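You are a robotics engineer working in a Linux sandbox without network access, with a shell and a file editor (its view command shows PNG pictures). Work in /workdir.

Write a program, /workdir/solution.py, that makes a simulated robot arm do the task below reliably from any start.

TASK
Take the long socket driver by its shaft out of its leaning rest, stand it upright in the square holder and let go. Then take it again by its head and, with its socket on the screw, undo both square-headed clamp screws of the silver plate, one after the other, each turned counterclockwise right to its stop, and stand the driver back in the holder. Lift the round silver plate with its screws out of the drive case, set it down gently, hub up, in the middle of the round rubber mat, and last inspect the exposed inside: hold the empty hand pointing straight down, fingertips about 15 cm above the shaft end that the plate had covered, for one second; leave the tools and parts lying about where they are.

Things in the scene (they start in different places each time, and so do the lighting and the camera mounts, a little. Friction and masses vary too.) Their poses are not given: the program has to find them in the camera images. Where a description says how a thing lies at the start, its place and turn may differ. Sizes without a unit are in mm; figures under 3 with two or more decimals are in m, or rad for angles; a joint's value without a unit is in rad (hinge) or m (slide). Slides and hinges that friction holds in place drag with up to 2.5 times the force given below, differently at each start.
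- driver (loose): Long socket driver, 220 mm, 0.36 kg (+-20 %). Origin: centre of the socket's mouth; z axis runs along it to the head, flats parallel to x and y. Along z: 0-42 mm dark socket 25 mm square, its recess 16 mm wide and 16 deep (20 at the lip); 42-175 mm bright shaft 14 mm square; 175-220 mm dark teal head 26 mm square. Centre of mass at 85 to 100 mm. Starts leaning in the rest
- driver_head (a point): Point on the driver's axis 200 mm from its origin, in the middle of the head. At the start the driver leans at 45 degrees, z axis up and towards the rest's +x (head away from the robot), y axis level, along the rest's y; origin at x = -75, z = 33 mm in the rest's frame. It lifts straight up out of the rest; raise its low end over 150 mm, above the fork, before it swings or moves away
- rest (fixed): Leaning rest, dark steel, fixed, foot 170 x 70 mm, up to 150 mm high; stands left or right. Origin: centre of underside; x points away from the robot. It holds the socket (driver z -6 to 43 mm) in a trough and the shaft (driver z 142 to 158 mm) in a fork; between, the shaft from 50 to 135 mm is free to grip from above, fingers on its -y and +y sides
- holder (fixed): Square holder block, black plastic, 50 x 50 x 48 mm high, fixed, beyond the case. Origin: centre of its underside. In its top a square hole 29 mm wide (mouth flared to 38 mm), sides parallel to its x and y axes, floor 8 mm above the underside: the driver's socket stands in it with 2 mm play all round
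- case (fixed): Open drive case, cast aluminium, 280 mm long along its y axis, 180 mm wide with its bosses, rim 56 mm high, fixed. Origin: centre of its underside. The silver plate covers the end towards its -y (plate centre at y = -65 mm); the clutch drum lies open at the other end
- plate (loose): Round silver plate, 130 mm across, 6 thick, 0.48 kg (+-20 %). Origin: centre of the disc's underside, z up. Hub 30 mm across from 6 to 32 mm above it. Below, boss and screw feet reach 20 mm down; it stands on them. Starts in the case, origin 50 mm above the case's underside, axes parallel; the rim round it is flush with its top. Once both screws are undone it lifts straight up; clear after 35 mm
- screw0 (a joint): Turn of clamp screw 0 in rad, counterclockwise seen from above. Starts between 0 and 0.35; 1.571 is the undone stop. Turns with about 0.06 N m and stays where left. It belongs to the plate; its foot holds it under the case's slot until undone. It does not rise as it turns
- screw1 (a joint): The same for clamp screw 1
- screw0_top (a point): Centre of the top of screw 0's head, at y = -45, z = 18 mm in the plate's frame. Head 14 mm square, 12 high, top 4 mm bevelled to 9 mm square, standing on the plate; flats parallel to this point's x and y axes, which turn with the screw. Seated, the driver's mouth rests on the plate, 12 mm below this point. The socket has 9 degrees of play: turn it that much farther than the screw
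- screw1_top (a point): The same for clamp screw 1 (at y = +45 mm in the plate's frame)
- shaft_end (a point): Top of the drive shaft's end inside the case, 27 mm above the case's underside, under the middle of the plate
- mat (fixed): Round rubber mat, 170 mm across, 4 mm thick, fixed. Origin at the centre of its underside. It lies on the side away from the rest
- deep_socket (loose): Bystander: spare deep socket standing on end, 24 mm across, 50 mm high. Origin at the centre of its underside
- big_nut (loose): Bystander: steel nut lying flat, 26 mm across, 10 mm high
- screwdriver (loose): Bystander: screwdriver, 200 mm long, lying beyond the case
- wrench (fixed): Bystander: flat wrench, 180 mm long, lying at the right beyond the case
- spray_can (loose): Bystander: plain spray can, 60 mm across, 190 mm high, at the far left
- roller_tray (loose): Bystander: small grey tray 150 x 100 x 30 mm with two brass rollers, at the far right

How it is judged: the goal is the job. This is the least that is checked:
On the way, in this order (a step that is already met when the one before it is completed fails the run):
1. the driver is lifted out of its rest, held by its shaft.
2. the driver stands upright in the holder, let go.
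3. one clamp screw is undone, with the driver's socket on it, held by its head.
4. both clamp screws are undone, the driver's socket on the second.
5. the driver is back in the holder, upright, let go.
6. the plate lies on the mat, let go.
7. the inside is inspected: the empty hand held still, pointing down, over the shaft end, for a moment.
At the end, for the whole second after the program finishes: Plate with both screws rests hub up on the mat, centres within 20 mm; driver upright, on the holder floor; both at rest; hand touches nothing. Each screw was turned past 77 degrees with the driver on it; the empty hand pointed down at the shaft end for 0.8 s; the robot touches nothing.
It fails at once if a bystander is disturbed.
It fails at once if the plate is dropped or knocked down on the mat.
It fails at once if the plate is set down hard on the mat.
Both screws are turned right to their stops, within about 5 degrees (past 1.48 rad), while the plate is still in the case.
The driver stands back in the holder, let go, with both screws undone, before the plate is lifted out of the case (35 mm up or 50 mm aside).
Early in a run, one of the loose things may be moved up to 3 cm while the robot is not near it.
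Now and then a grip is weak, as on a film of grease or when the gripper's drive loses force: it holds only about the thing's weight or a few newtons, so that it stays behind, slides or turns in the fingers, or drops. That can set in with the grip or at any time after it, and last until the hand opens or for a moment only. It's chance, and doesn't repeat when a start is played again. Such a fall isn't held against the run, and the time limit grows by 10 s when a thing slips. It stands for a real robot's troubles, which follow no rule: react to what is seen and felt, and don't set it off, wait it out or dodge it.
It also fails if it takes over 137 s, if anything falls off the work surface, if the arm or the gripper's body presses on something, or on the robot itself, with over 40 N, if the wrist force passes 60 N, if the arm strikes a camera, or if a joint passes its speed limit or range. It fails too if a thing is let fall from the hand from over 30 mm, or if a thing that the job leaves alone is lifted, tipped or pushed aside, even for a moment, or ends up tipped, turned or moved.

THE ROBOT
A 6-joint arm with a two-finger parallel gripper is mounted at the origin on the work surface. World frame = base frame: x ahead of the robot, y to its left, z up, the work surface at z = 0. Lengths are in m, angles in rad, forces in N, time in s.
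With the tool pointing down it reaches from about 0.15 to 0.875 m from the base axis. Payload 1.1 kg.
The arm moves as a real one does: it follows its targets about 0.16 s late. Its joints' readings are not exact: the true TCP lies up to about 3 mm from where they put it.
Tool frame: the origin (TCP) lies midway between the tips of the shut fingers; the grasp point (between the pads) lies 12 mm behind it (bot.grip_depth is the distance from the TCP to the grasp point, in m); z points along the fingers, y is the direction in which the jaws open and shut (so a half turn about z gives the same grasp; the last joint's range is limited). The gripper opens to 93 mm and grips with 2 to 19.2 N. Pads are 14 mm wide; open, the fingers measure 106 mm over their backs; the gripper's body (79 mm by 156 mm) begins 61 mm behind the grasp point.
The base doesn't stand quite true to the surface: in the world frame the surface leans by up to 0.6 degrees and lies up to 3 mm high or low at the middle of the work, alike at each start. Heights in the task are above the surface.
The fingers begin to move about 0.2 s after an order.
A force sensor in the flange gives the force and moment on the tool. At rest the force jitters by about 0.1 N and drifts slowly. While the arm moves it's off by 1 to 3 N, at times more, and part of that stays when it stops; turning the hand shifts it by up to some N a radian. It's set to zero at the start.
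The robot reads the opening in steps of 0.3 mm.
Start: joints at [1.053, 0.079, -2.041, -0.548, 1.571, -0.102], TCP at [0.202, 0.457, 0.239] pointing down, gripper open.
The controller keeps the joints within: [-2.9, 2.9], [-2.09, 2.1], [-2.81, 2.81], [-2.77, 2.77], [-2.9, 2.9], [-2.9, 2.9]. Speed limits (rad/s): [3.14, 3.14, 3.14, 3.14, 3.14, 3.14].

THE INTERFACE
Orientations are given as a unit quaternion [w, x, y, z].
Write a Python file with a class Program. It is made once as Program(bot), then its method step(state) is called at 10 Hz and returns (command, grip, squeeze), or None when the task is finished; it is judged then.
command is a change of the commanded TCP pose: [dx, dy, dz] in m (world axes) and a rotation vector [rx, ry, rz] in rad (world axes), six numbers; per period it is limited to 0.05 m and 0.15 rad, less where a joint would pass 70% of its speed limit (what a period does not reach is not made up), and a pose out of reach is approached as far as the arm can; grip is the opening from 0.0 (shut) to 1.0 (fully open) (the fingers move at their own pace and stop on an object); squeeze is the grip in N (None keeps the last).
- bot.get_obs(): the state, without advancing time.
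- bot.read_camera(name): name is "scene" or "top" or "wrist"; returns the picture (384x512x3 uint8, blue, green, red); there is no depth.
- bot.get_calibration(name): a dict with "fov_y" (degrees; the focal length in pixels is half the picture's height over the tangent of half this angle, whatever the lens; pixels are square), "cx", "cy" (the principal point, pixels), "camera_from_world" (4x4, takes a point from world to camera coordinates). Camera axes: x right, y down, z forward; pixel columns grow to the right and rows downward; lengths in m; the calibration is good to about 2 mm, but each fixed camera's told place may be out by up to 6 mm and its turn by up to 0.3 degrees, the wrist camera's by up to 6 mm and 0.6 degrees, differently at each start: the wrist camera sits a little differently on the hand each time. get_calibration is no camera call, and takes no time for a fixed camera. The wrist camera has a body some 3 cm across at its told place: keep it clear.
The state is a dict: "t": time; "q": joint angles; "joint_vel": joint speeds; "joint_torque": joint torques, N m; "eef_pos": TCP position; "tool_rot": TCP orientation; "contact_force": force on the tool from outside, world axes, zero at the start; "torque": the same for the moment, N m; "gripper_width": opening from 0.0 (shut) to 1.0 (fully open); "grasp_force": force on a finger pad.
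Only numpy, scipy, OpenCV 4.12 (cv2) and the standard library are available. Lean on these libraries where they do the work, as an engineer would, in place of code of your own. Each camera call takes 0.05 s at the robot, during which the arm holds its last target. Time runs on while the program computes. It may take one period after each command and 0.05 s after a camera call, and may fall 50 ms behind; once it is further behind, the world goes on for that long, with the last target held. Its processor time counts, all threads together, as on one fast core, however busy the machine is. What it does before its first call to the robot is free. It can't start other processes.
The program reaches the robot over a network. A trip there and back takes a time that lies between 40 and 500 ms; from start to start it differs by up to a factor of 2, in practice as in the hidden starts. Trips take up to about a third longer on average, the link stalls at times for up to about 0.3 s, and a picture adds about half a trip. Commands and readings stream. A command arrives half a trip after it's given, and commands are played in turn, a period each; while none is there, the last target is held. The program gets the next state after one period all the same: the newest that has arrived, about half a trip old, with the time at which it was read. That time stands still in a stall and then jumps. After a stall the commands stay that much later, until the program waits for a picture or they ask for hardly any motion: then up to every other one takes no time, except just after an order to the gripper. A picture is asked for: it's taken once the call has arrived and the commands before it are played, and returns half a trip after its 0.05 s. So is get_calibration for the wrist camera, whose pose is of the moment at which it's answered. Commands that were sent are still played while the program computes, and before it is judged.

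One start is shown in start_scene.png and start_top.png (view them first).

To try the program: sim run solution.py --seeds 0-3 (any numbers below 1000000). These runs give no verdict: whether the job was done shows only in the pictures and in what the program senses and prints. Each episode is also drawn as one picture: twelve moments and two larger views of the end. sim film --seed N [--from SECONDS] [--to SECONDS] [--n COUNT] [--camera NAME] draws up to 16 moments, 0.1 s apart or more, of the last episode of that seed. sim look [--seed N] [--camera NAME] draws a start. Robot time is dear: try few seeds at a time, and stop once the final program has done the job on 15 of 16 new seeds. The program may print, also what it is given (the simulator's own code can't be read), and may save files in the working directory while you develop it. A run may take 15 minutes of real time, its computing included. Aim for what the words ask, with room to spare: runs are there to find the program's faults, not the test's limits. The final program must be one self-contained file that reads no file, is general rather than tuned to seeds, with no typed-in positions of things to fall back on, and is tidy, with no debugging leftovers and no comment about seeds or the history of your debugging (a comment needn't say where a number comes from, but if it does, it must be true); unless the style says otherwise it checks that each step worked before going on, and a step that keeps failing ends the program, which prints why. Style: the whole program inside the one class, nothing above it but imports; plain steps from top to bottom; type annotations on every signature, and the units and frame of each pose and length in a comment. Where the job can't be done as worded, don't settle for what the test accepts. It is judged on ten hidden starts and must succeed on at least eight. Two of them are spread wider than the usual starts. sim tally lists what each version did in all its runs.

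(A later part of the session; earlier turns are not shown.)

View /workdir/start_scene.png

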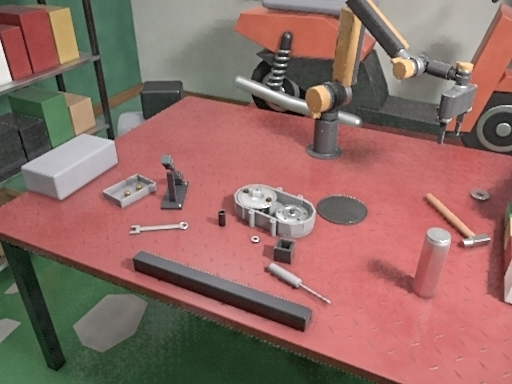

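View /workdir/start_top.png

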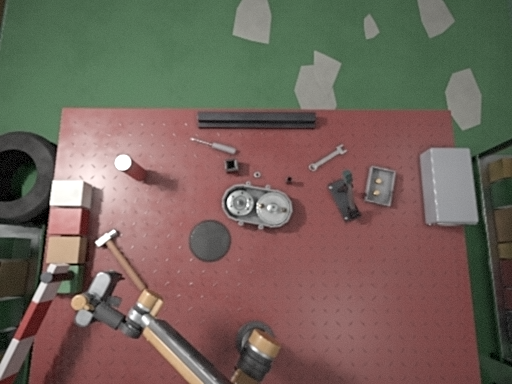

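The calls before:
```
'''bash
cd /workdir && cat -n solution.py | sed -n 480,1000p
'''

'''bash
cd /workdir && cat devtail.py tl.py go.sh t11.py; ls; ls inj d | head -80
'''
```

```text
   480	            if np.linalg.norm((self.tool() - goal)[:3, 3]) > 0.008 or self.tool()[2, 2] > -0.999:
   481	                raise self.Setback("the hand is not still over the shaft end")
   482	
   483	    # ------------------------------------------------------------------ holding and inserting
   484	
   485	    def width(self) -> float:
   486	        """The opening of the fingers in m."""
   487	        return self.state["gripper_width"] * self.OPENING
   488	
   489	    def close(self, name: str, part: str) -> Steps:
   490	        self.driver_located = False
   491	        self.missed_seats = 0
   492	        self.gap = 0.0
   493	        yield from self.wait(5)
   494	        yield from self.settle()
   495	        if abs(self.width() - self.WIDTH[part]) > 0.004 or self.state["grasp_force"] < self.WEAK:
   496	            reason = f"poor grip on the {part}: {1000 * self.width():.1f} mm, {self.state['grasp_force']:.1f} N"
   497	            yield from self.release()
   498	            yield from self.move(self.target @ self.frame(z=-0.05), 0.15)
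   499	            raise self.Setback(reason)
   500	        self.in_hand = np.linalg.inv(self.tool()) @ self.pose[name]
   501	        self.grip = part
   502	
   503	    def check_grip(self) -> None:
   504	        if self.grip and self.width() < self.WIDTH[self.grip] - 0.006:
   505	            part, self.grip = self.grip, None
   506	            if part == "hub" and np.linalg.norm((self.tool() - self.pose["plate"])[:2, 3]) > 0.02:
   507	                self.pose["plate"] = self.tool() @ self.in_hand
   508	            raise self.Setback(f"the {part} slipped out of the fingers")
   509	
   510	    def release(self) -> Steps:
   511	        self.grip = None
   512	        self.gap = 0.055
   513	        yield from self.wait(5)
   514	
   515	    def carried(self) -> np.ndarray:
   516	        """The pose of the held thing once the hand has reached its target."""
   517	        return self.target @ self.in_hand
   518	
   519	    def carry_to(self, goal: np.ndarray, speed: float = 0.25, turn: float = 1.0) -> Steps:
   520	        """Bring the held thing to a pose."""
   521	        yield from self.move(goal @ np.linalg.inv(self.in_hand), speed, turn, self.in_hand)
   522	
   523	    def align(self, name: str, seat: np.ndarray, height: float) -> Steps:
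   524	        """Hang the driver height (m) above its seat (in the named thing's frame), both seen in one picture."""
   525	        yield from self.carry_to(self.shifted(self.pose[name] @ seat, z=height), 0.12)
   526	        for _ in range(3):
   527	            view = yield from self.look()
   528	            self.measure_held(view)
   529	            self.measure_fixed(view, name)
   530	            goal = self.shifted(self.pose[name] @ seat, z=height)
   531	            error = np.linalg.norm((self.carried() - goal)[:3, 3])  # m
   532	            yield from self.carry_to(goal, 0.05)
   533	            if error < 0.004:
   534	                return
   535	
   536	    def insert(self, seat: np.ndarray, entry: float) -> Steps:
   537	        """Lower the driver until it bears on its seat, with a check entry (m) above it, where it has just gone in."""
   538	        free = self.state["contact_force"][2]
   539	        yield from self.carry_to(self.shifted(seat, z=entry), 0.035)
   540	        for depth in (0.0015, 0.004, 0.007, None):  # m below the seat
   541	            yield from self.settle()
   542	            push = self.state["contact_force"][2] - free
   543	            above = (self.tool() @ self.in_hand - seat)[2, 3]  # m
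   544	            print("insert", self.grip, depth, round(push, 1), round(above * 1e3, 1))
   545	            if push > 2.5 and above < 0.7 * entry:
   546	                yield from self.move(self.shifted(self.target, z=self.tool()[2, 3] - self.target[2, 3] + 0.0003))
   547	                self.pose["driver"] = self.carried()
   548	                return
   549	            if push > 12 or depth is None:
   550	                break
   551	            yield from self.carry_to(self.shifted(seat, z=-depth), 0.04)
   552	        yield from self.move(self.shifted(self.target, z=seat[2, 3] + 0.06 - self.carried()[2, 3]), 0.08)
   553	        self.missed_seats += 1
   554	        raise self.Setback("the socket did not seat")
   555	
   556	    def measure_held(self, view: View) -> None:
   557	        """Update the driver's pose in the hand; where the pads hold it is kept unless it has clearly slid."""
   558	        self.check_grip()
   559	        last_stood = self.pose["driver"]
   560	        expected = self.pose["driver"] = view.tool @ self.in_hand
   561	        along = np.linalg.inv(self.in_hand)[2] @ [0, 0, -self.bot.grip_depth, 1]  # m, z of the pads, driver frame
   562	        pads = expected @ self.frame(z=along)
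   563	        blur = 1.0 if self.grip == "head" else 2.5  # pixels; held by the shaft, the head is close to the lens
   564	        steady = self.search([view], "driver", self.grid((0.001, 0, 0, 0, 0.05, 0), 0.0005, 0.004), blur, pads)
   565	        unslid, self.pose["driver"] = self.pose["driver"], expected
   566	        slides = self.grid((0.001, 0, 0, 0, 0.3, 0), 0.001, 0.006)[:, None] \
   567	            @ self.frame(z=-0.025) @ self.grid((0, 0, 0.04, 0, 0, 0), 0.001)
   568	        gain = self.search([view], "driver", slides.reshape(-1, 4, 4), blur, pads) - steady
   569	        slid = gain > 0.05 and np.linalg.norm((self.pose["driver"] - unslid)[:3, 3]) > 0.005  # m
   570	        print("held", round(steady, 2), round(gain, 2), np.round(1e3 * (np.linalg.inv(expected) @ self.pose["driver"])[:3, 3], 1))
   571	        if slid:
   572	            print(f"{self.state['t']:.1f} s: the driver has slid in the fingers")
   573	        else:
   574	            self.pose["driver"] = unslid
   575	        if self.grip == "head" or slid:
   576	            self.refine([view], "driver", (0.003, 0.002, 0.0001, 0.01, 0.02, 0.04))
   577	        self.in_hand = np.linalg.inv(view.tool) @ self.pose["driver"]
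   578	        view.held["driver"], self.pose["driver"] = self.pose["driver"], last_stood
   579	
   580	    def measure_fixed(self, view: View, name: str, slack_z: float = 0.0003) -> float:
   581	        """Update a thing's pose if the picture shows enough of it; slack_z (m) is the doubt in its height."""
   582	        known = self.pose[name]
   583	        self.search([view], name, self.grid((0.007, 0.007, 0, 0, 0, 0.12), 0.0007, 0.02))
   584	        support = self.refine([view], name, (0.003, 0.003, slack_z, 0.001, 0.001, 0.03))
   585	        if support < self.SEEN:
   586	            self.pose[name] = known
   587	        return support
   588	
   589	    # ------------------------------------------------------------------ moving
   590	
   591	    def tool(self) -> np.ndarray:
   592	        """The pose of the TCP as last read."""
   593	        pose = self.frame(*self.state["eef_pos"])
   594	        pose[:3, :3] = Rotation.from_quat(self.state["tool_rot"], scalar_first=True).as_matrix()
   595	        return pose
   596	
   597	    def command(self, pose: np.ndarray) -> np.ndarray:
   598	        """The command that takes the TCP's target to a pose."""
   599	        self.check_grip()
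   600	        turn = Rotation.from_matrix(pose[:3, :3] @ self.target[:3, :3].T).as_rotvec()
   601	        change = np.r_[pose[:3, 3] - self.target[:3, 3], turn]
   602	        self.target = pose
   603	        return change
   604	
   605	    def move(self, goal: np.ndarray, speed: float = 0.35, turn: float = 1.35,
   606	             centre: np.ndarray = np.eye(4)) -> Steps:
   607	        """Go to a TCP pose at speed (m/s) and turn (rad/s) at most; centre (tool frame) goes in a straight line."""
   608	        start, end = self.target @ centre, goal @ centre
   609	        shift = end[:3, 3] - start[:3, 3]
   610	        swing = Rotation.from_matrix(start[:3, :3].T @ end[:3, :3]).as_rotvec()
   611	        periods = int(np.ceil(10 * max(np.linalg.norm(shift) / speed, np.linalg.norm(swing) / turn, 0.01)))
   612	        ramp = np.hanning(min(3 + round(periods ** 0.6), 8))[1:-1]
   613	        profile = np.convolve(np.ones(periods), ramp)
   614	        for share in np.cumsum(profile) / profile.sum():
   615	            pose = self.shifted(start @ self.frame(0, 0, 0, *share * swing), *share * shift)
   616	            yield self.command(pose @ np.linalg.inv(centre))
   617	
   618	    def rise(self, height: float) -> Steps:
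   619	        """Go straight up to height (m, world z) unless the hand is there already."""
   620	        if self.target[2, 3] < height - 0.005:
   621	            yield from self.move(self.shifted(self.target, z=height - self.target[2, 3]))
   622	
   623	    def wait(self, periods: int) -> Steps:
   624	        for _ in range(periods):
   625	            yield np.zeros(6)
   626	
   627	    def settle(self) -> Steps:
   628	        """Read the state after all commands have been played: the calibration call is answered only then."""
   629	        yield from self.wait(2)
   630	        self.bot.get_calibration("wrist")
   631	        self.state = self.bot.get_obs()
   632	
   633	    def look(self) -> Steps:
   634	        """Take a wrist picture with the arm at rest in free space."""
   635	        for _ in range(self.TRIES):
   636	            yield from self.wait(3)
   637	            view = self.picture("wrist")
   638	            if np.abs(self.state["joint_vel"]).max() < 0.02:
   639	                break
   640	        self.target = view.tool
   641	        return view
   642	
   643	    # ------------------------------------------------------------------ poses
   644	
   645	    @staticmethod
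   646	    def frame(x: float = 0.0, y: float = 0.0, z: float = 0.0,
   647	              rx: float = 0.0, ry: float = 0.0, rz: float = 0.0) -> np.ndarray:
   648	        """The pose of an offset."""
   649	        pose = np.eye(4)
   650	        pose[:3, :3] = cv2.Rodrigues(np.array([rx, ry, rz], float))[0]
   651	        pose[:3, 3] = x, y, z
   652	        return pose
   653	
   654	    @staticmethod
   655	    def frames(offsets: np.ndarray) -> np.ndarray:
   656	        """The poses of an array of offsets."""
   657	        poses = np.tile(np.eye(4), (len(offsets), 1, 1))
   658	        poses[:, :3, :3] = Rotation.from_rotvec(offsets[:, 3:]).as_matrix()
   659	        poses[:, :3, 3] = offsets[:, :3]
   660	        return poses
   661	
   662	    def grid(self, span: Sequence[float], shift: float, turn: float = 1.0) -> np.ndarray:
   663	        """The poses of all offsets within +-span, in steps of shift (m) and turn (rad)."""
   664	        axes = [np.linspace(-half, half, 2 * round(half / size) + 1) for half, size in zip(span, [shift] * 3 + [turn] * 3)]
   665	        return self.frames(np.stack(np.meshgrid(*axes), -1).reshape(-1, 6))
   666	
   667	    def shifted(self, pose: np.ndarray, x: float = 0.0, y: float = 0.0, z: float = 0.0) -> np.ndarray:
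   668	        """A pose moved along the world axes (m)."""
   669	        return self.frame(x, y, z) @ pose
   670	
   671	    def hand(self, x: float, y: float, z: float, yaw: float, tilt: float = 0.0) -> np.ndarray:
   672	        """The TCP at a world point (m), pointing down, its x axis heading yaw and its fingers tilted that way (rad)."""
   673	        return self.frame(x, y, z, rz=yaw) @ self.frame(ry=-tilt) @ self.frame(rx=np.pi)
   674	
   675	    @staticmethod
   676	    def yaw(pose: np.ndarray) -> float:
   677	        """The heading of a pose's x axis (rad)."""
   678	        return float(np.arctan2(pose[1, 0], pose[0, 0]))
   679	
   680	    def lean(self, name: str) -> float:
   681	        """The angle of a thing's z axis from the vertical (rad)."""
   682	        return float(np.arccos(np.clip(self.pose[name][2, 2], -1, 1)))
   683	
   684	    def quarter_turn(self, pose: np.ndarray, heading: float) -> float:
   685	        """The multiple of a quarter turn (rad) that brings a pose's x axis nearest to a heading."""
   686	        return np.pi / 2 * round((heading - self.yaw(pose)) / (np.pi / 2))
   687	
   688	    @staticmethod
   689	    def wrist_turn(tool: np.ndarray) -> float:
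   690	        """The angle of the last joint (rad) at a TCP pose."""
   691	        x, y, _ = tool[:3, 3] - 0.201 * tool[:3, 2]  # m, world: the wrist, 51 mm left of the arm's plane
   692	        base = np.arctan2(y, x) - np.arcsin(0.051 / np.hypot(x, y))
   693	        zero = np.cross(tool[:3, 2], [-np.sin(base), np.cos(base), 0])
   694	        return float(np.arctan2(-zero @ tool[:3, 1], zero @ tool[:3, 0]))
   695	
   696	    @staticmethod
   697	    def carry(pose: np.ndarray, points: np.ndarray) -> np.ndarray:
   698	        """Points (m) of a pose's own frame in its parent frame."""
   699	        return points @ pose[:3, :3].T + pose[:3, 3]
   700	
   701	    def on_surface(self, pose: np.ndarray) -> np.ndarray:
   702	        """A pose set on the plane on which the case stands."""
   703	        relative = np.linalg.inv(self.pose["case"]) @ pose
   704	        return self.pose["case"] @ self.frame(*relative[:2, 3], rz=self.yaw(relative))
   705	
   706	    # ------------------------------------------------------------------ edge models
   707	    # Given in mm in the thing's own frame; stored in m as pairs of close points along the edges.
   708	
   709	    @staticmethod
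   710	    def line(corners: Sequence[Sequence[float]], spacing: float = 3.0) -> np.ndarray:
   711	        samples = []
   712	        for start, end in itertools.pairwise(np.array(corners, float)):
   713	            length = np.linalg.norm(end - start)
   714	            count = max(2, round(length / spacing))
   715	            points = start + np.outer((np.arange(count) + 1) / (count + 1), end - start)
   716	            samples.append(np.stack([points, points + 0.2 * (end - start) / length], 1))
   717	        return np.concatenate(samples) / 1000
   718	
   719	    @staticmethod
   720	    def circle(x: float, y: float, z: float, radius: float, count: int) -> np.ndarray:
   721	        angle = np.linspace(0, 2 * np.pi, count, endpoint=False)[:, None] + [0, 0.02]
   722	        return np.stack([x + radius * np.cos(angle), y + radius * np.sin(angle), np.full_like(angle, z)], -1) / 1000
   723	
   724	    def square(self, half: float, z: float, spacing: float = 3.0) -> np.ndarray:
   725	        return self.line([(half * a, half * b, z) for a, b in ((1, 1), (-1, 1), (-1, -1), (1, -1), (1, 1))], spacing)
   726	
   727	    def prism(self, half: float, low: float, high: float, spacing: float = 3.0) -> np.ndarray:
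   728	        sides = [self.line([(a, b, low), (a, b, high)], spacing) for a in (-half, half) for b in (-half, half)]
   729	        return np.concatenate([self.square(half, low), self.square(half, high), *sides])
   730	
   731	    def build_models(self) -> None:
   732	        """Sizes that the task does not give were measured in wrist pictures."""
   733	        arc = np.radians(np.arange(0, 181, 30))
   734	        ends = [self.line([(75.3 * np.cos(a), end * (66 + 75.3 * np.sin(a)), 56) for a in arc], 12) for end in (-1, 1)]
   735	        walls = [self.line([(x, -60, 56), (x, 60, 56)], 12) for x in (-73.1, -66.4, 66.4, 73.1)]
   736	        bosses = [self.circle(x, y, 56.3, radius, 10) for x in (-80.7, 80.7) for y in (49.6, -30) for radius in (3, 8.8)]
   737	        holes = [self.circle(39.8 * np.cos(a), 67.3 + 39.8 * np.sin(a), 46.4, 4.3, 10) for a in np.arange(6) * np.pi / 3]
   738	        drum = [self.circle(0, 67.3, 46.4, radius, 20) for radius in (29, 50)]
   739	        disc = [self.circle(0, 0, 6, 64.1, 40), self.circle(0, 0, 6, 53.3, 30), self.circle(0, 0, 32.4, 3.9, 20)]
   740	        plate = np.concatenate(disc + [self.circle(0, y, 6.8, 11.3, 20) for y in (-45, 45)])
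   741	        fingers = [self.line(corners, spacing) for side in (-1, 1) for corners, spacing in (  # tool frame, fully open
   742	            ([(6, side * 46.2, -0.7), (-5.8, side * 46.2, -0.7), (-5.8, side * 46.2, -44.1)], 1.5),
   743	            ([(-5.8, side * 46.7, -44.1), (-5.8, side * 49.2, -44.1)], 0.6),
   744	            ([(8.2, side * 51.5, -2), (7.9, side * 53.7, -38)], 2))]
   745	        # Square prisms that hide what lies behind them: half width, bottom, top.
   746	        self.solids = {"driver": [(12.5, 0, 42), (7, 42, 175), (12.6, 175.4, 219.5)], "holder": [(25, 0, 48)]}
   747	        self.edges = {
   748	            "case": np.concatenate(bosses + holes + walls + [plate + [0, -0.065, 0.050]]),
   749	            "rim": np.concatenate(ends + walls[::3] + bosses[1::2] + drum),
   750	            "plate": plate,
   751	            "disc": np.concatenate(disc),
   752	            "screw": np.concatenate([self.square(4.5, 0, 1.5), self.square(7, -4, 1.5), self.square(7, -11)]),
   753	            "holder": np.concatenate([self.prism(25, 0, 48, 6), self.square(18.3, 48)]),
   754	            "mat": self.circle(0, 0, 4, 85, 90),
   755	            "driver": np.concatenate([self.prism(*box, gap) for box, gap in zip(self.solids["driver"], (3, 5, 3))]),
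   756	            "rest": self.line([(85, 35, 6), (-85, 35, 6), (-85, -35, 6), (85, -35, 6), (85, 35, 6)], 8),
   757	            "fingers": np.concatenate(fingers)}
   758	
   759	    # ------------------------------------------------------------------ vision
   760	
   761	    def picture(self, name: str) -> View:
   762	        image = self.bot.read_camera(name)
   763	        self.state = self.bot.get_obs()
   764	        return self.view(name, image)
   765	
   766	    def view(self, name: str, image: np.ndarray) -> View:
   767	        """Prepare a picture; its grain holds each pixel's edge direction as a doubled angle, 0 to 1 long."""
   768	        colour = cv2.GaussianBlur(image.astype(np.float32), (0, 0), 0.6)
   769	        du, dv = (cv2.Sobel(colour, cv2.CV_32F, *order, scale=1 / 8) for order in ((1, 0), (0, 1)))
   770	        uu, vv, uv = (cv2.transform(a * b, np.ones((1, 3))) for a, b in ((du, du), (dv, dv), (du, dv)))
   771	        lens = self.lens[name]
   772	        return self.View(
   773	            name=name, colour=colour, grain=np.dstack([uu - vv, 2 * uv]) / (uu + vv + 60)[..., None],
   774	            redness=(colour[..., 2] - colour[..., 1]) / (colour[..., 2] + colour[..., 1] + 20),
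   775	            focal=image.shape[0] / 2 / np.tan(np.radians(lens["fov_y"]) / 2),
   776	            centre=np.array([lens["cx"], lens["cy"]]), tool=self.tool(), gap=self.width(),
   777	            held={"driver": self.tool() @ self.in_hand} if self.grip in ("shaft", "head") else {})
   778	
   779	    def camera_from_world(self, view: View) -> np.ndarray:
   780	        if view.name == "wrist":
   781	            return np.linalg.inv(view.tool @ self.pose["camera"])
   782	        return self.lens[view.name]["camera_from_world"]
   783	
   784	    def project(self, view: View, pose: np.ndarray, points: np.ndarray) -> np.ndarray:
   785	        """The pixels of points (m) given in a pose's frame."""
   786	        seen = self.carry(self.camera_from_world(view) @ pose, points)
   787	        return view.centre + view.focal * seen[..., :2] / np.maximum(seen[..., 2:], 0.01)
   788	
   789	    def placed(self, view: View, name: str) -> np.ndarray:
   790	        return view.tool if name == "fingers" else self.pose[name]
   791	
   792	    @staticmethod
   793	    def sample(image: np.ndarray, pixels: np.ndarray) -> np.ndarray:
   794	        return cv2.remap(image, pixels.astype(np.float32), None, cv2.INTER_LINEAR)
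   795	
   796	    def visible(self, view: View, name: str) -> np.ndarray:
   797	        """A model's edges that are in a wrist picture, above the gripper's body and behind no solid or finger."""
   798	        edges, pose = self.edges[name], self.placed(view, name)
   799	        pixels = self.project(view, pose, edges[:, 0])
   800	        keep = np.all((pixels > 4) & (pixels < [507, 335]), 1)
   801	        if name == "fingers":
   802	            return edges[keep]
   803	        boxes = []  # frame, lowest and highest corner in it (m), margin (m)
   804	        for other, prisms in self.solids.items():
   805	            base = pose if other == name else view.held.get(other, self.pose[other])
   806	            boxes += [(base, np.array([[-half, -half, low], [half, half, high]]) / 1000,
   807	                       -0.0002 if other == name else 0.002) for half, low, high in prisms]
   808	        for side, (half, back, low, high) in itertools.product(
   809	                (-1, 1), ((0.008, 0.007, -0.045, 0.0), (0.010, 0.018, -0.080, -0.038))):
   810	            inner, outer = side * (view.gap / 2 + 0.001), side * (view.gap / 2 + back)
   811	            boxes.append((view.tool, np.sort([[-half, inner, low], [half, outer, high]], 0), 0.0015))
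   812	        if name == "mat":
   813	            boxes.append((self.pose["plate"], np.array([[-0.06, -0.06, 0], [0.06, 0.06, 0.006]]), 0.002))
   814	        for base, (low, high), margin in boxes:
   815	            eye = np.linalg.inv(self.camera_from_world(view) @ base)[:3, 3]
   816	            rays = self.carry(np.linalg.inv(base) @ pose, edges[:, 0]) - eye + 1e-12
   817	            crossings = np.stack([(low - margin - eye) / rays, (high + margin - eye) / rays])
   818	            enter, leave = crossings.min(0).max(1), crossings.max(0).min(1)
   819	            keep &= (enter > leave) | (enter > 1) | (leave < 0)
   820	        return edges[keep]
   821	
   822	    def agreement(self, views: Sequence[View], edges: np.ndarray, poses: np.ndarray, blur: float = 1.0) -> np.ndarray:
   823	        """How well a model's edges run along the pictures' edges (-1 to 1) at each pose; blur is in pixels."""
   824	        scores = np.zeros(len(poses))
   825	        if len(edges) < 10:
   826	            return scores
   827	        edges = np.insert(edges[::len(edges) // 130 + 1], 3, 1, axis=2).astype(np.float32)
   828	        for view in views:
   829	            grain = cv2.GaussianBlur(view.grain, (0, 0), blur)
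   830	            lens = np.array([[view.focal, 0, view.centre[0], 0], [0, view.focal, view.centre[1], 0], [0, 0, 1, 0]])
   831	            projections = (lens @ self.camera_from_world(view) @ poses).astype(np.float32)
   832	            for first in range(0, len(poses), 1000):
   833	                rows = projections[first:first + 1000].reshape(-1, 4)
   834	                ends = [(rows @ edges[:, end].T).reshape(-1, 3, len(edges)) for end in (0, 1)]
   835	                (u, v), (next_u, next_v) = ((end[:, 0] / end[:, 2], end[:, 1] / end[:, 2]) for end in ends)
   836	                du, dv = next_u - u, next_v - v
   837	                seen = cv2.remap(grain, u, v, cv2.INTER_LINEAR)
   838	                along = (seen[..., 0] * (dv * dv - du * du) - seen[..., 1] * 2 * du * dv) / (du * du + dv * dv + 1e-9)
   839	                scores[first:first + 1000] += along.mean(1) / len(views)
   840	        return scores
   841	
   842	    def teal(self, views: Sequence[View], points: np.ndarray, blur: float, most: float = 0.2) -> np.ndarray:
   843	        """How teal the pictures are at world points (m), from -most to most; blur is in pixels."""
   844	        scores = np.zeros(len(points))
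   845	        for view in views:
   846	            shade = cv2.dilate(cv2.GaussianBlur(np.maximum(-4 * view.redness, -0.2), (0, 0), blur), np.ones((3, 3)))
   847	            u, v = self.project(view, np.eye(4), points).T.round().astype(int)
   848	            inside = (u >= 0) & (u < 512) & (v >= 0) & (v < 384)
   849	            scores[inside] += np.minimum(shade[v[inside], u[inside]], most) / len(views)
   850	        return scores
   851	
   852	    def candidates(self, view: View, height: float, radius: float, yaws: Sequence[float]) -> np.ndarray:
   853	        """Poses on the surface, at yaws (deg), where a grey disc of radius (m) shows at height (m) against the red."""
   854	        cell = 0.006  # m
   855	        xs, ys = np.meshgrid(np.arange(0.1, 0.95, cell), np.arange(-0.7, 0.7, cell))  # m, world
   856	        points = np.stack([xs, ys, np.full_like(xs, height)], -1)
   857	        grey = np.abs(self.sample(view.redness, self.project(view, np.eye(4), points))) < 0.1
   858	        grey = cv2.morphologyEx(grey.astype(np.uint8), cv2.MORPH_CLOSE, np.ones((3, 3)))
   859	        inside = cv2.distanceTransform(grey, cv2.DIST_L2, 5) * cell > radius
   860	        inside &= (xs > 0.2) & (np.hypot(xs, ys) < 0.85) & (np.abs(ys) < 0.6)  # within reach
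   861	        offsets = [(x, y, 0, 0, 0, yaw) for x, y, _ in points[inside].tolist() for yaw in np.radians(yaws).tolist()]
   862	        return self.frames(np.reshape(offsets, (-1, 6)))
   863	
   864	    def off_case(self, poses: np.ndarray, distance: float) -> np.ndarray:
   865	        """The poses that lie more than distance (m) from the line between the centres of plate and drum."""
   866	        x, y, _ = self.carry(np.linalg.inv(self.pose["case"]), poses[:, :3, 3]).T  # m, case frame
   867	        return poses[np.hypot(x, y - y.clip(-0.066, 0.066)) > distance]
   868	
   869	    def pick(self, name: str, poses: np.ndarray, scores: np.ndarray) -> np.ndarray:
   870	        if len(poses) == 0 or scores.max() < 0.15:
   871	            raise RuntimeError(f"the {name} was not found in the fixed cameras' pictures")
   872	        self.pose[name] = poses[np.argmax(scores)]
   873	        return self.pose[name]
   874	
   875	    def search(self, views: Sequence[View], name: str, moves: np.ndarray,
   876	               blur: float = 1.0, pivot: np.ndarray | None = None) -> float:
   877	        """Move a thing by the best of some moves, given in the pivot's frame (else its own); return the score."""
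   878	        pivot = self.pose[name] if pivot is None else pivot
   879	        poses = pivot @ moves @ (np.linalg.inv(pivot) @ self.pose[name])
   880	        scores = sum(self.agreement([view], self.visible(view, name), poses, blur) for view in views) / len(views)
   881	        if scores.max() > 0:
   882	            self.pose[name] = poses[np.argmax(scores)]
   883	        return float(scores.max())
   884	
   885	    def match(self, view: View, name: str, reach: float) -> tuple[np.ndarray, np.ndarray, np.ndarray, np.ndarray]:
   886	        """Pair model points with picture edges within reach (pixels): points, pixels, normals and weights."""
   887	        edges = self.visible(view, name)
   888	        if len(edges) == 0:
   889	            return np.zeros((0, 3)), np.zeros((0, 2)), np.zeros((0, 2)), np.zeros(0)
   890	        pixels = self.project(view, self.placed(view, name), edges)
   891	        along = pixels[:, 1] - pixels[:, 0]
   892	        normal = along[:, ::-1] * [1, -1] / (np.linalg.norm(along, axis=1, keepdims=True) + 1e-12)
   893	        offsets = np.arange(-reach - 1, reach + 1.01, 0.5)
   894	        profile = self.sample(view.colour, pixels[:, :1] + offsets[:, None] * normal[:, None])
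   895	        slope = np.linalg.norm(profile[:, 2:] - profile[:, :-2], axis=2)
   896	        before, here, after, offsets = slope[:, :-2], slope[:, 1:-1], slope[:, 2:], offsets[2:-2]
   897	        merit = np.sqrt(here) * ((here >= before) & (here > after) & (here > 7)) * np.exp(-(offsets / reach) ** 2)
   898	        best = np.arange(len(edges)), merit.argmax(1)
   899	        found = merit[best] > 0
   900	        shift = offsets[best[1]] + 0.25 * (before - after)[best] / np.minimum((before - 2 * here + after)[best], -1e-6)
   901	        weight = found * np.sqrt(np.minimum(here[best] / 25, 1))
   902	        return edges[:, 0], pixels[:, 0] + (found * shift)[:, None] * normal, normal, weight
   903	
   904	    def refine(self, views: Sequence[View], name: str, slack: Sequence[float]) -> float:
   905	        """Fit one thing's pose, in doubt by the offset slack; return the share of its edges that were found."""
   906	        return self.fit(views, (name,), {name: slack}, {})
   907	
   908	    def fit(self, views: Sequence[View], names: Sequence[str], slack: dict[str, Sequence[float]],
   909	            expected: dict[str, np.ndarray]) -> float:
   910	        """Fit the poses in slack to the named models' edges; return the least share of edges found for a model."""
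   911	        start = {name: self.pose[name] for name in slack} | expected
   912	        sightings = list(itertools.product(views, names))
   913	
   914	        def misfit(values: np.ndarray, matches: list) -> np.ndarray:
   915	            for name, shares in zip(slack, values.reshape(-1, 6)):
   916	                self.pose[name] = start[name] @ self.frame(*shares * slack[name])
   917	            errors = np.concatenate([
   918	                weight * ((self.project(view, self.placed(view, name), points) - pixels) * normal).sum(1)
   919	                for (view, name), (points, pixels, normal, weight) in zip(sightings, matches)])
   920	            return np.r_[errors / (1 + (errors / 0.5) ** 2) ** 0.35, values]  # stray edges count for little
   921	
   922	        values = np.zeros(6 * len(slack))
   923	        for reach in (4.0, 3.0, 2.5, 2.0):
   924	            matches = [self.match(view, name, reach) for view, name in sightings]
   925	            values = least_squares(misfit, values, args=(matches,), max_nfev=6).x
   926	            misfit(values, matches)
   927	        weights = [np.concatenate([self.match(view, name, 1.5)[3] for view in views]) for name in names]
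   928	        return min(int(np.count_nonzero(found)) / max(len(found), 25) for found in weights)
```

```text

import pickle as _pk, time as _tm, traceback as _tb, inspect as _insp, os as _os
_Base=Program
def _vec(T): return np.round(np.r_[T[:3,3]*1e3,np.degrees(Rotation.from_matrix(T[:3,:3]).as_rotvec())],1).tolist()
class Program(_Base):
    def __init__(s,bot):
        s.L=[];s.V=[];s.E=[];s.stack=[];s.saved=False
        s.inj=None
        for f in sorted(_os.listdir('inj')):
            try: _os.rename('inj/'+f,'d/used_'+f); s.inj=eval(open('d/used_'+f).read()); break
            except OSError: pass
        _Base.__init__(s,bot)
    def view(s,name,image):
        v=_Base.view(s,name,image)
        if s.V: s.V[-1].setdefault('after',dict(s.pose))
        s.V.append(dict(name=name,image=image,state=s.state,before=dict(s.pose),in_hand=s.in_hand.copy(),grip=s.grip,where='/'.join(s.stack),lens=s.lens));return v
    def fit(s,views,names,*a,**k):
        r=_Base.fit(s,views,names,*a,**k)
        s.V[-1].setdefault('after',dict(s.pose)).update({k:s.pose[k] for k in tuple(names)+('camera',) if k in s.pose});s.V[-1].setdefault('names',set()).update(names)
        s.note('fit v%d'%(len(s.V)-1),round(r,2),names[0],_vec(s.pose[names[0]]));return r
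    def note(s,*a): s.E.append(('%.1f '%s.state['t'])+'  '*len(s.stack)+' '.join(map(str,a)))
    def save(s):
        _pk.dump(dict(L=s.L,V=s.V,E=s.E),open(s.fn,'wb'))
    def step(s,st):
        if not s.L: s.fn='d/r_%d.pkl'%(_tm.time_ns()//1000); print(s.fn)
        try: r=_Base.step(s,st)
        except Exception: print(_tb.format_exc()[-1500:]); r=None
        if s.inj and r is not None:
            for j in s.inj:
                w='/'.join(s.stack)
                if j['where'] in w: j['n']=j.get('n',0)+1
                if j.get('n',0)>=j['at'] and j.get('left',1)>0 and 'on' not in j: j['on']=1; j['left']=j['len']; print('INJECT',round(st['t'],1),j); s.note('INJECT')
                if j.get('on') and j['left']>0:
                    j['left']-=1
                    if j['kind']=='open': r=(r[0],(s.WIDTH.get(s.grip,.03)+j.get('by',.004))/.093,r[2])
                    if j['kind']=='weak':
                        r=(r[0],r[1],2.0)
                        if s.gap>0: j['left']=0
                    if j['kind']=='exec': exec(j['code'])
        s.L.append((st,s.target.copy(),s.gap,'/'.join(s.stack)))
        if r is None or len(s.L)%150==0: s.save()
        return r
def _wrap(n,f):
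    def g(s,*a,**k):
        quiet=n in('move','carry_to','settle','look','wait')
        if not quiet: s.note(n,*[x for x in a if isinstance(x,(str,int,float))])
        s.stack.append(n)
        try:
            r=yield from f(s,*a,**k)
            if not quiet and r is not None: s.note('->',str(r)[:10])
            return r
        except Exception as e:
            if not getattr(e,'seen',0): e.seen=1; s.note('!!',repr(e))
            raise
        finally: s.stack.pop()
    return g
for _n,_f in list(vars(_Base).items()):
    if _insp.isgeneratorfunction(_f) and _n!='job': setattr(Program,_n,_wrap(_n,_f))
import pickle,glob,sys,numpy as np,cv2,importlib,time
from scipy.spatial.transform import Rotation
from solution import Program
np.set_printoptions(precision=2,suppress=True,linewidth=220)
def vec(T): return np.r_[T[:3,3]*1e3,np.degrees(Rotation.from_matrix(T[:3,:3]).as_rotvec())]
class Bot:
    grip_depth=.0115
    def __init__(s,st): s.st=st
    def get_obs(s): return s.st
def load(k):
    fs=sorted(glob.glob('d/r_*.pkl'))
    f=fs[int(k)] if len(str(k))<5 else [f for f in fs if str(k) in f][0]
    return pickle.load(open(f,'rb'))
def mk(V,when='before'):
    p=Program(Bot(V['state']));p.lens=V['lens'];p.pose=dict(V.get(when,V['before']));p.in_hand=V['in_hand'].copy();p.grip=V.get('grip');v=p.view(V['name'],V['image']);v.image=V['image'];return p,v
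def draw(p,v,names,s=2):
    o=cv2.resize(v.image,None,fx=s,fy=s,interpolation=cv2.INTER_CUBIC)
    for n in names:
        for u in p.project(v,p.placed(v,n),p.visible(v,n)[:,0]): cv2.circle(o,tuple(np.round(((u+.5)*s-.5)*16).astype(int)),10,(0,255,255),-1,cv2.LINE_AA,4)
    return o
def tile(I,c=3,f='d/m.png'):
    I=list(I)+[I[0]*0]*(-len(I)%c);cv2.imwrite(f,np.vstack([np.hstack(I[i:i+c]) for i in range(0,len(I),c)]))
def views(R,idx=None,s=1.33,c=3):
    I=[]
    for i,V in enumerate(R['V']):
        if (idx is None and i>2) or (idx and i in idx):
            p,v=mk(V,'after');o=draw(p,v,V.get('names',[]),s);cv2.putText(o,f"{i} {V['state']['t']:.1f} {V['where']}",(4,16),0,.5,(255,255,255));I.append(o)
    tile(I,c)
def trace(R,a,b,k=1):
    for st,T,g,w in R['L'][::k]:
        if a<=st['t']<=b:
            r=Rotation.from_quat(st['tool_rot'],scalar_first=True).as_matrix()
            print(f"{st['t']:.2f}",st['eef_pos']*1e3,f"tz{T[2,3]*1e3:.1f} yaw{np.degrees(np.arctan2(r[1,0],r[0,0])):.1f}",'F',st['contact_force'],'M',st['torque']*100,f"w{st['gripper_width']*93:.1f} g{st['grasp_force']:.1f}",w[-40:])
if __name__=='__main__':
    R=load(sys.argv[2]);c=sys.argv[1]
    if c=='e':print('\n'.join(R['E']))
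    if c=='v':views(R,[int(x) for x in sys.argv[3:]] or None)
    if c=='t':trace(R,*map(float,sys.argv[3:5]),*map(int,sys.argv[5:]))
cat solution.py devtail.py > dev.py; sim run dev.py --seeds $1
from tl import *
D=[]
for f in sorted(glob.glob('d/r_*'))[8:]:
    R=pickle.load(open(f,'rb'))
    for i,V in enumerate(R['V']):
        if V.get('grip')=='head' and V['state']['gripper_width']>.2:
            p,v=mk(V,'after');D.append((f[-10:-4],i,V['where'].split('/')[-3],p,v,V['in_hand']))
for name,i,w,p,v,ih in D:
    p.edges['driver']=np.concatenate([p.prism(12.2,0,42,2),p.prism(12.4,175.4,219.5,6)]+[p.line([(a,b,50),(a,b,175)],10) for a in(-7,7) for b in(-7,7)])
    p.pose['driver']=v.tool@p.frame(z=.1825,rx=np.pi);pads=p.pose['driver']@p.frame(z=.194)
    e=p.visible(v,'driver');pit=np.arange(-.07,.0701,.004)
    mv=p.grid((.003,0,0,.016,0,0),.001,.004)
    s=[]
    for a in pit:
        poses=pads@p.frame(ry=a)@mv@p.frame(z=-.194);sc=(p.agreement([v],e[::2],poses,.7)+p.agreement([v],e[1::2],poses,.7))/2;k=sc.argmax();s.append((sc[k],*(np.linalg.inv(v.tool)@poses[k])[:2,3]*1e3))
    s=np.array(s);k=s[:,0].argmax();far=np.abs(s[:,1]-s[k,1])>4;k2=np.where(far,s[:,0],-1).argmax()
    print(name,i,w[:10].ljust(10),len(e),s[k],s[k2],round(s[k,0]-s[k2,0],2))
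a1.py
a2.py
a3.py
a4.py
a5.py
d
dev.py
devtail.py
go.sh
inj
pics
probe0.py
probe1.py
probe2.py
solution.py
start_scene.png
start_top.png
t1.py
t10.py
t11.py
t2.py
t3.py
t4.py
t5.py
t6.py
t7.py
t8.py
t9.py
tl.py
vis.py
d:
G.pkl
m.png
p1_1799213995641.pkl
p1_1799213996008.pkl
p1_1799213997410.pkl
p1_1799213997623.pkl
p2_1799214324305.pkl
p2_1799214325205.pkl
p2_1799214325465.pkl
p2_1799214325620.pkl
p2_1799214341080.pkl
r_1799214594913525.pkl
r_1799214723930233.pkl
r_1799214898774007.pkl
r_1799214898793516.pkl
r_1799214898914054.pkl
r_1799214898916674.pkl
r_1799214971789108.pkl
r_1799214972765289.pkl
r_1799215439904535.pkl
r_1799215439950497.pkl
r_1799215439954968.pkl
r_1799215439965882.pkl
r_1799215604814958.pkl
r_1799215604815249.pkl
r_1799215604816893.pkl
r_1799215604824653.pkl
s_1799213919429.pkl
used_a
used_b
used_c
used_d
z.png
z2.png

inj:
```

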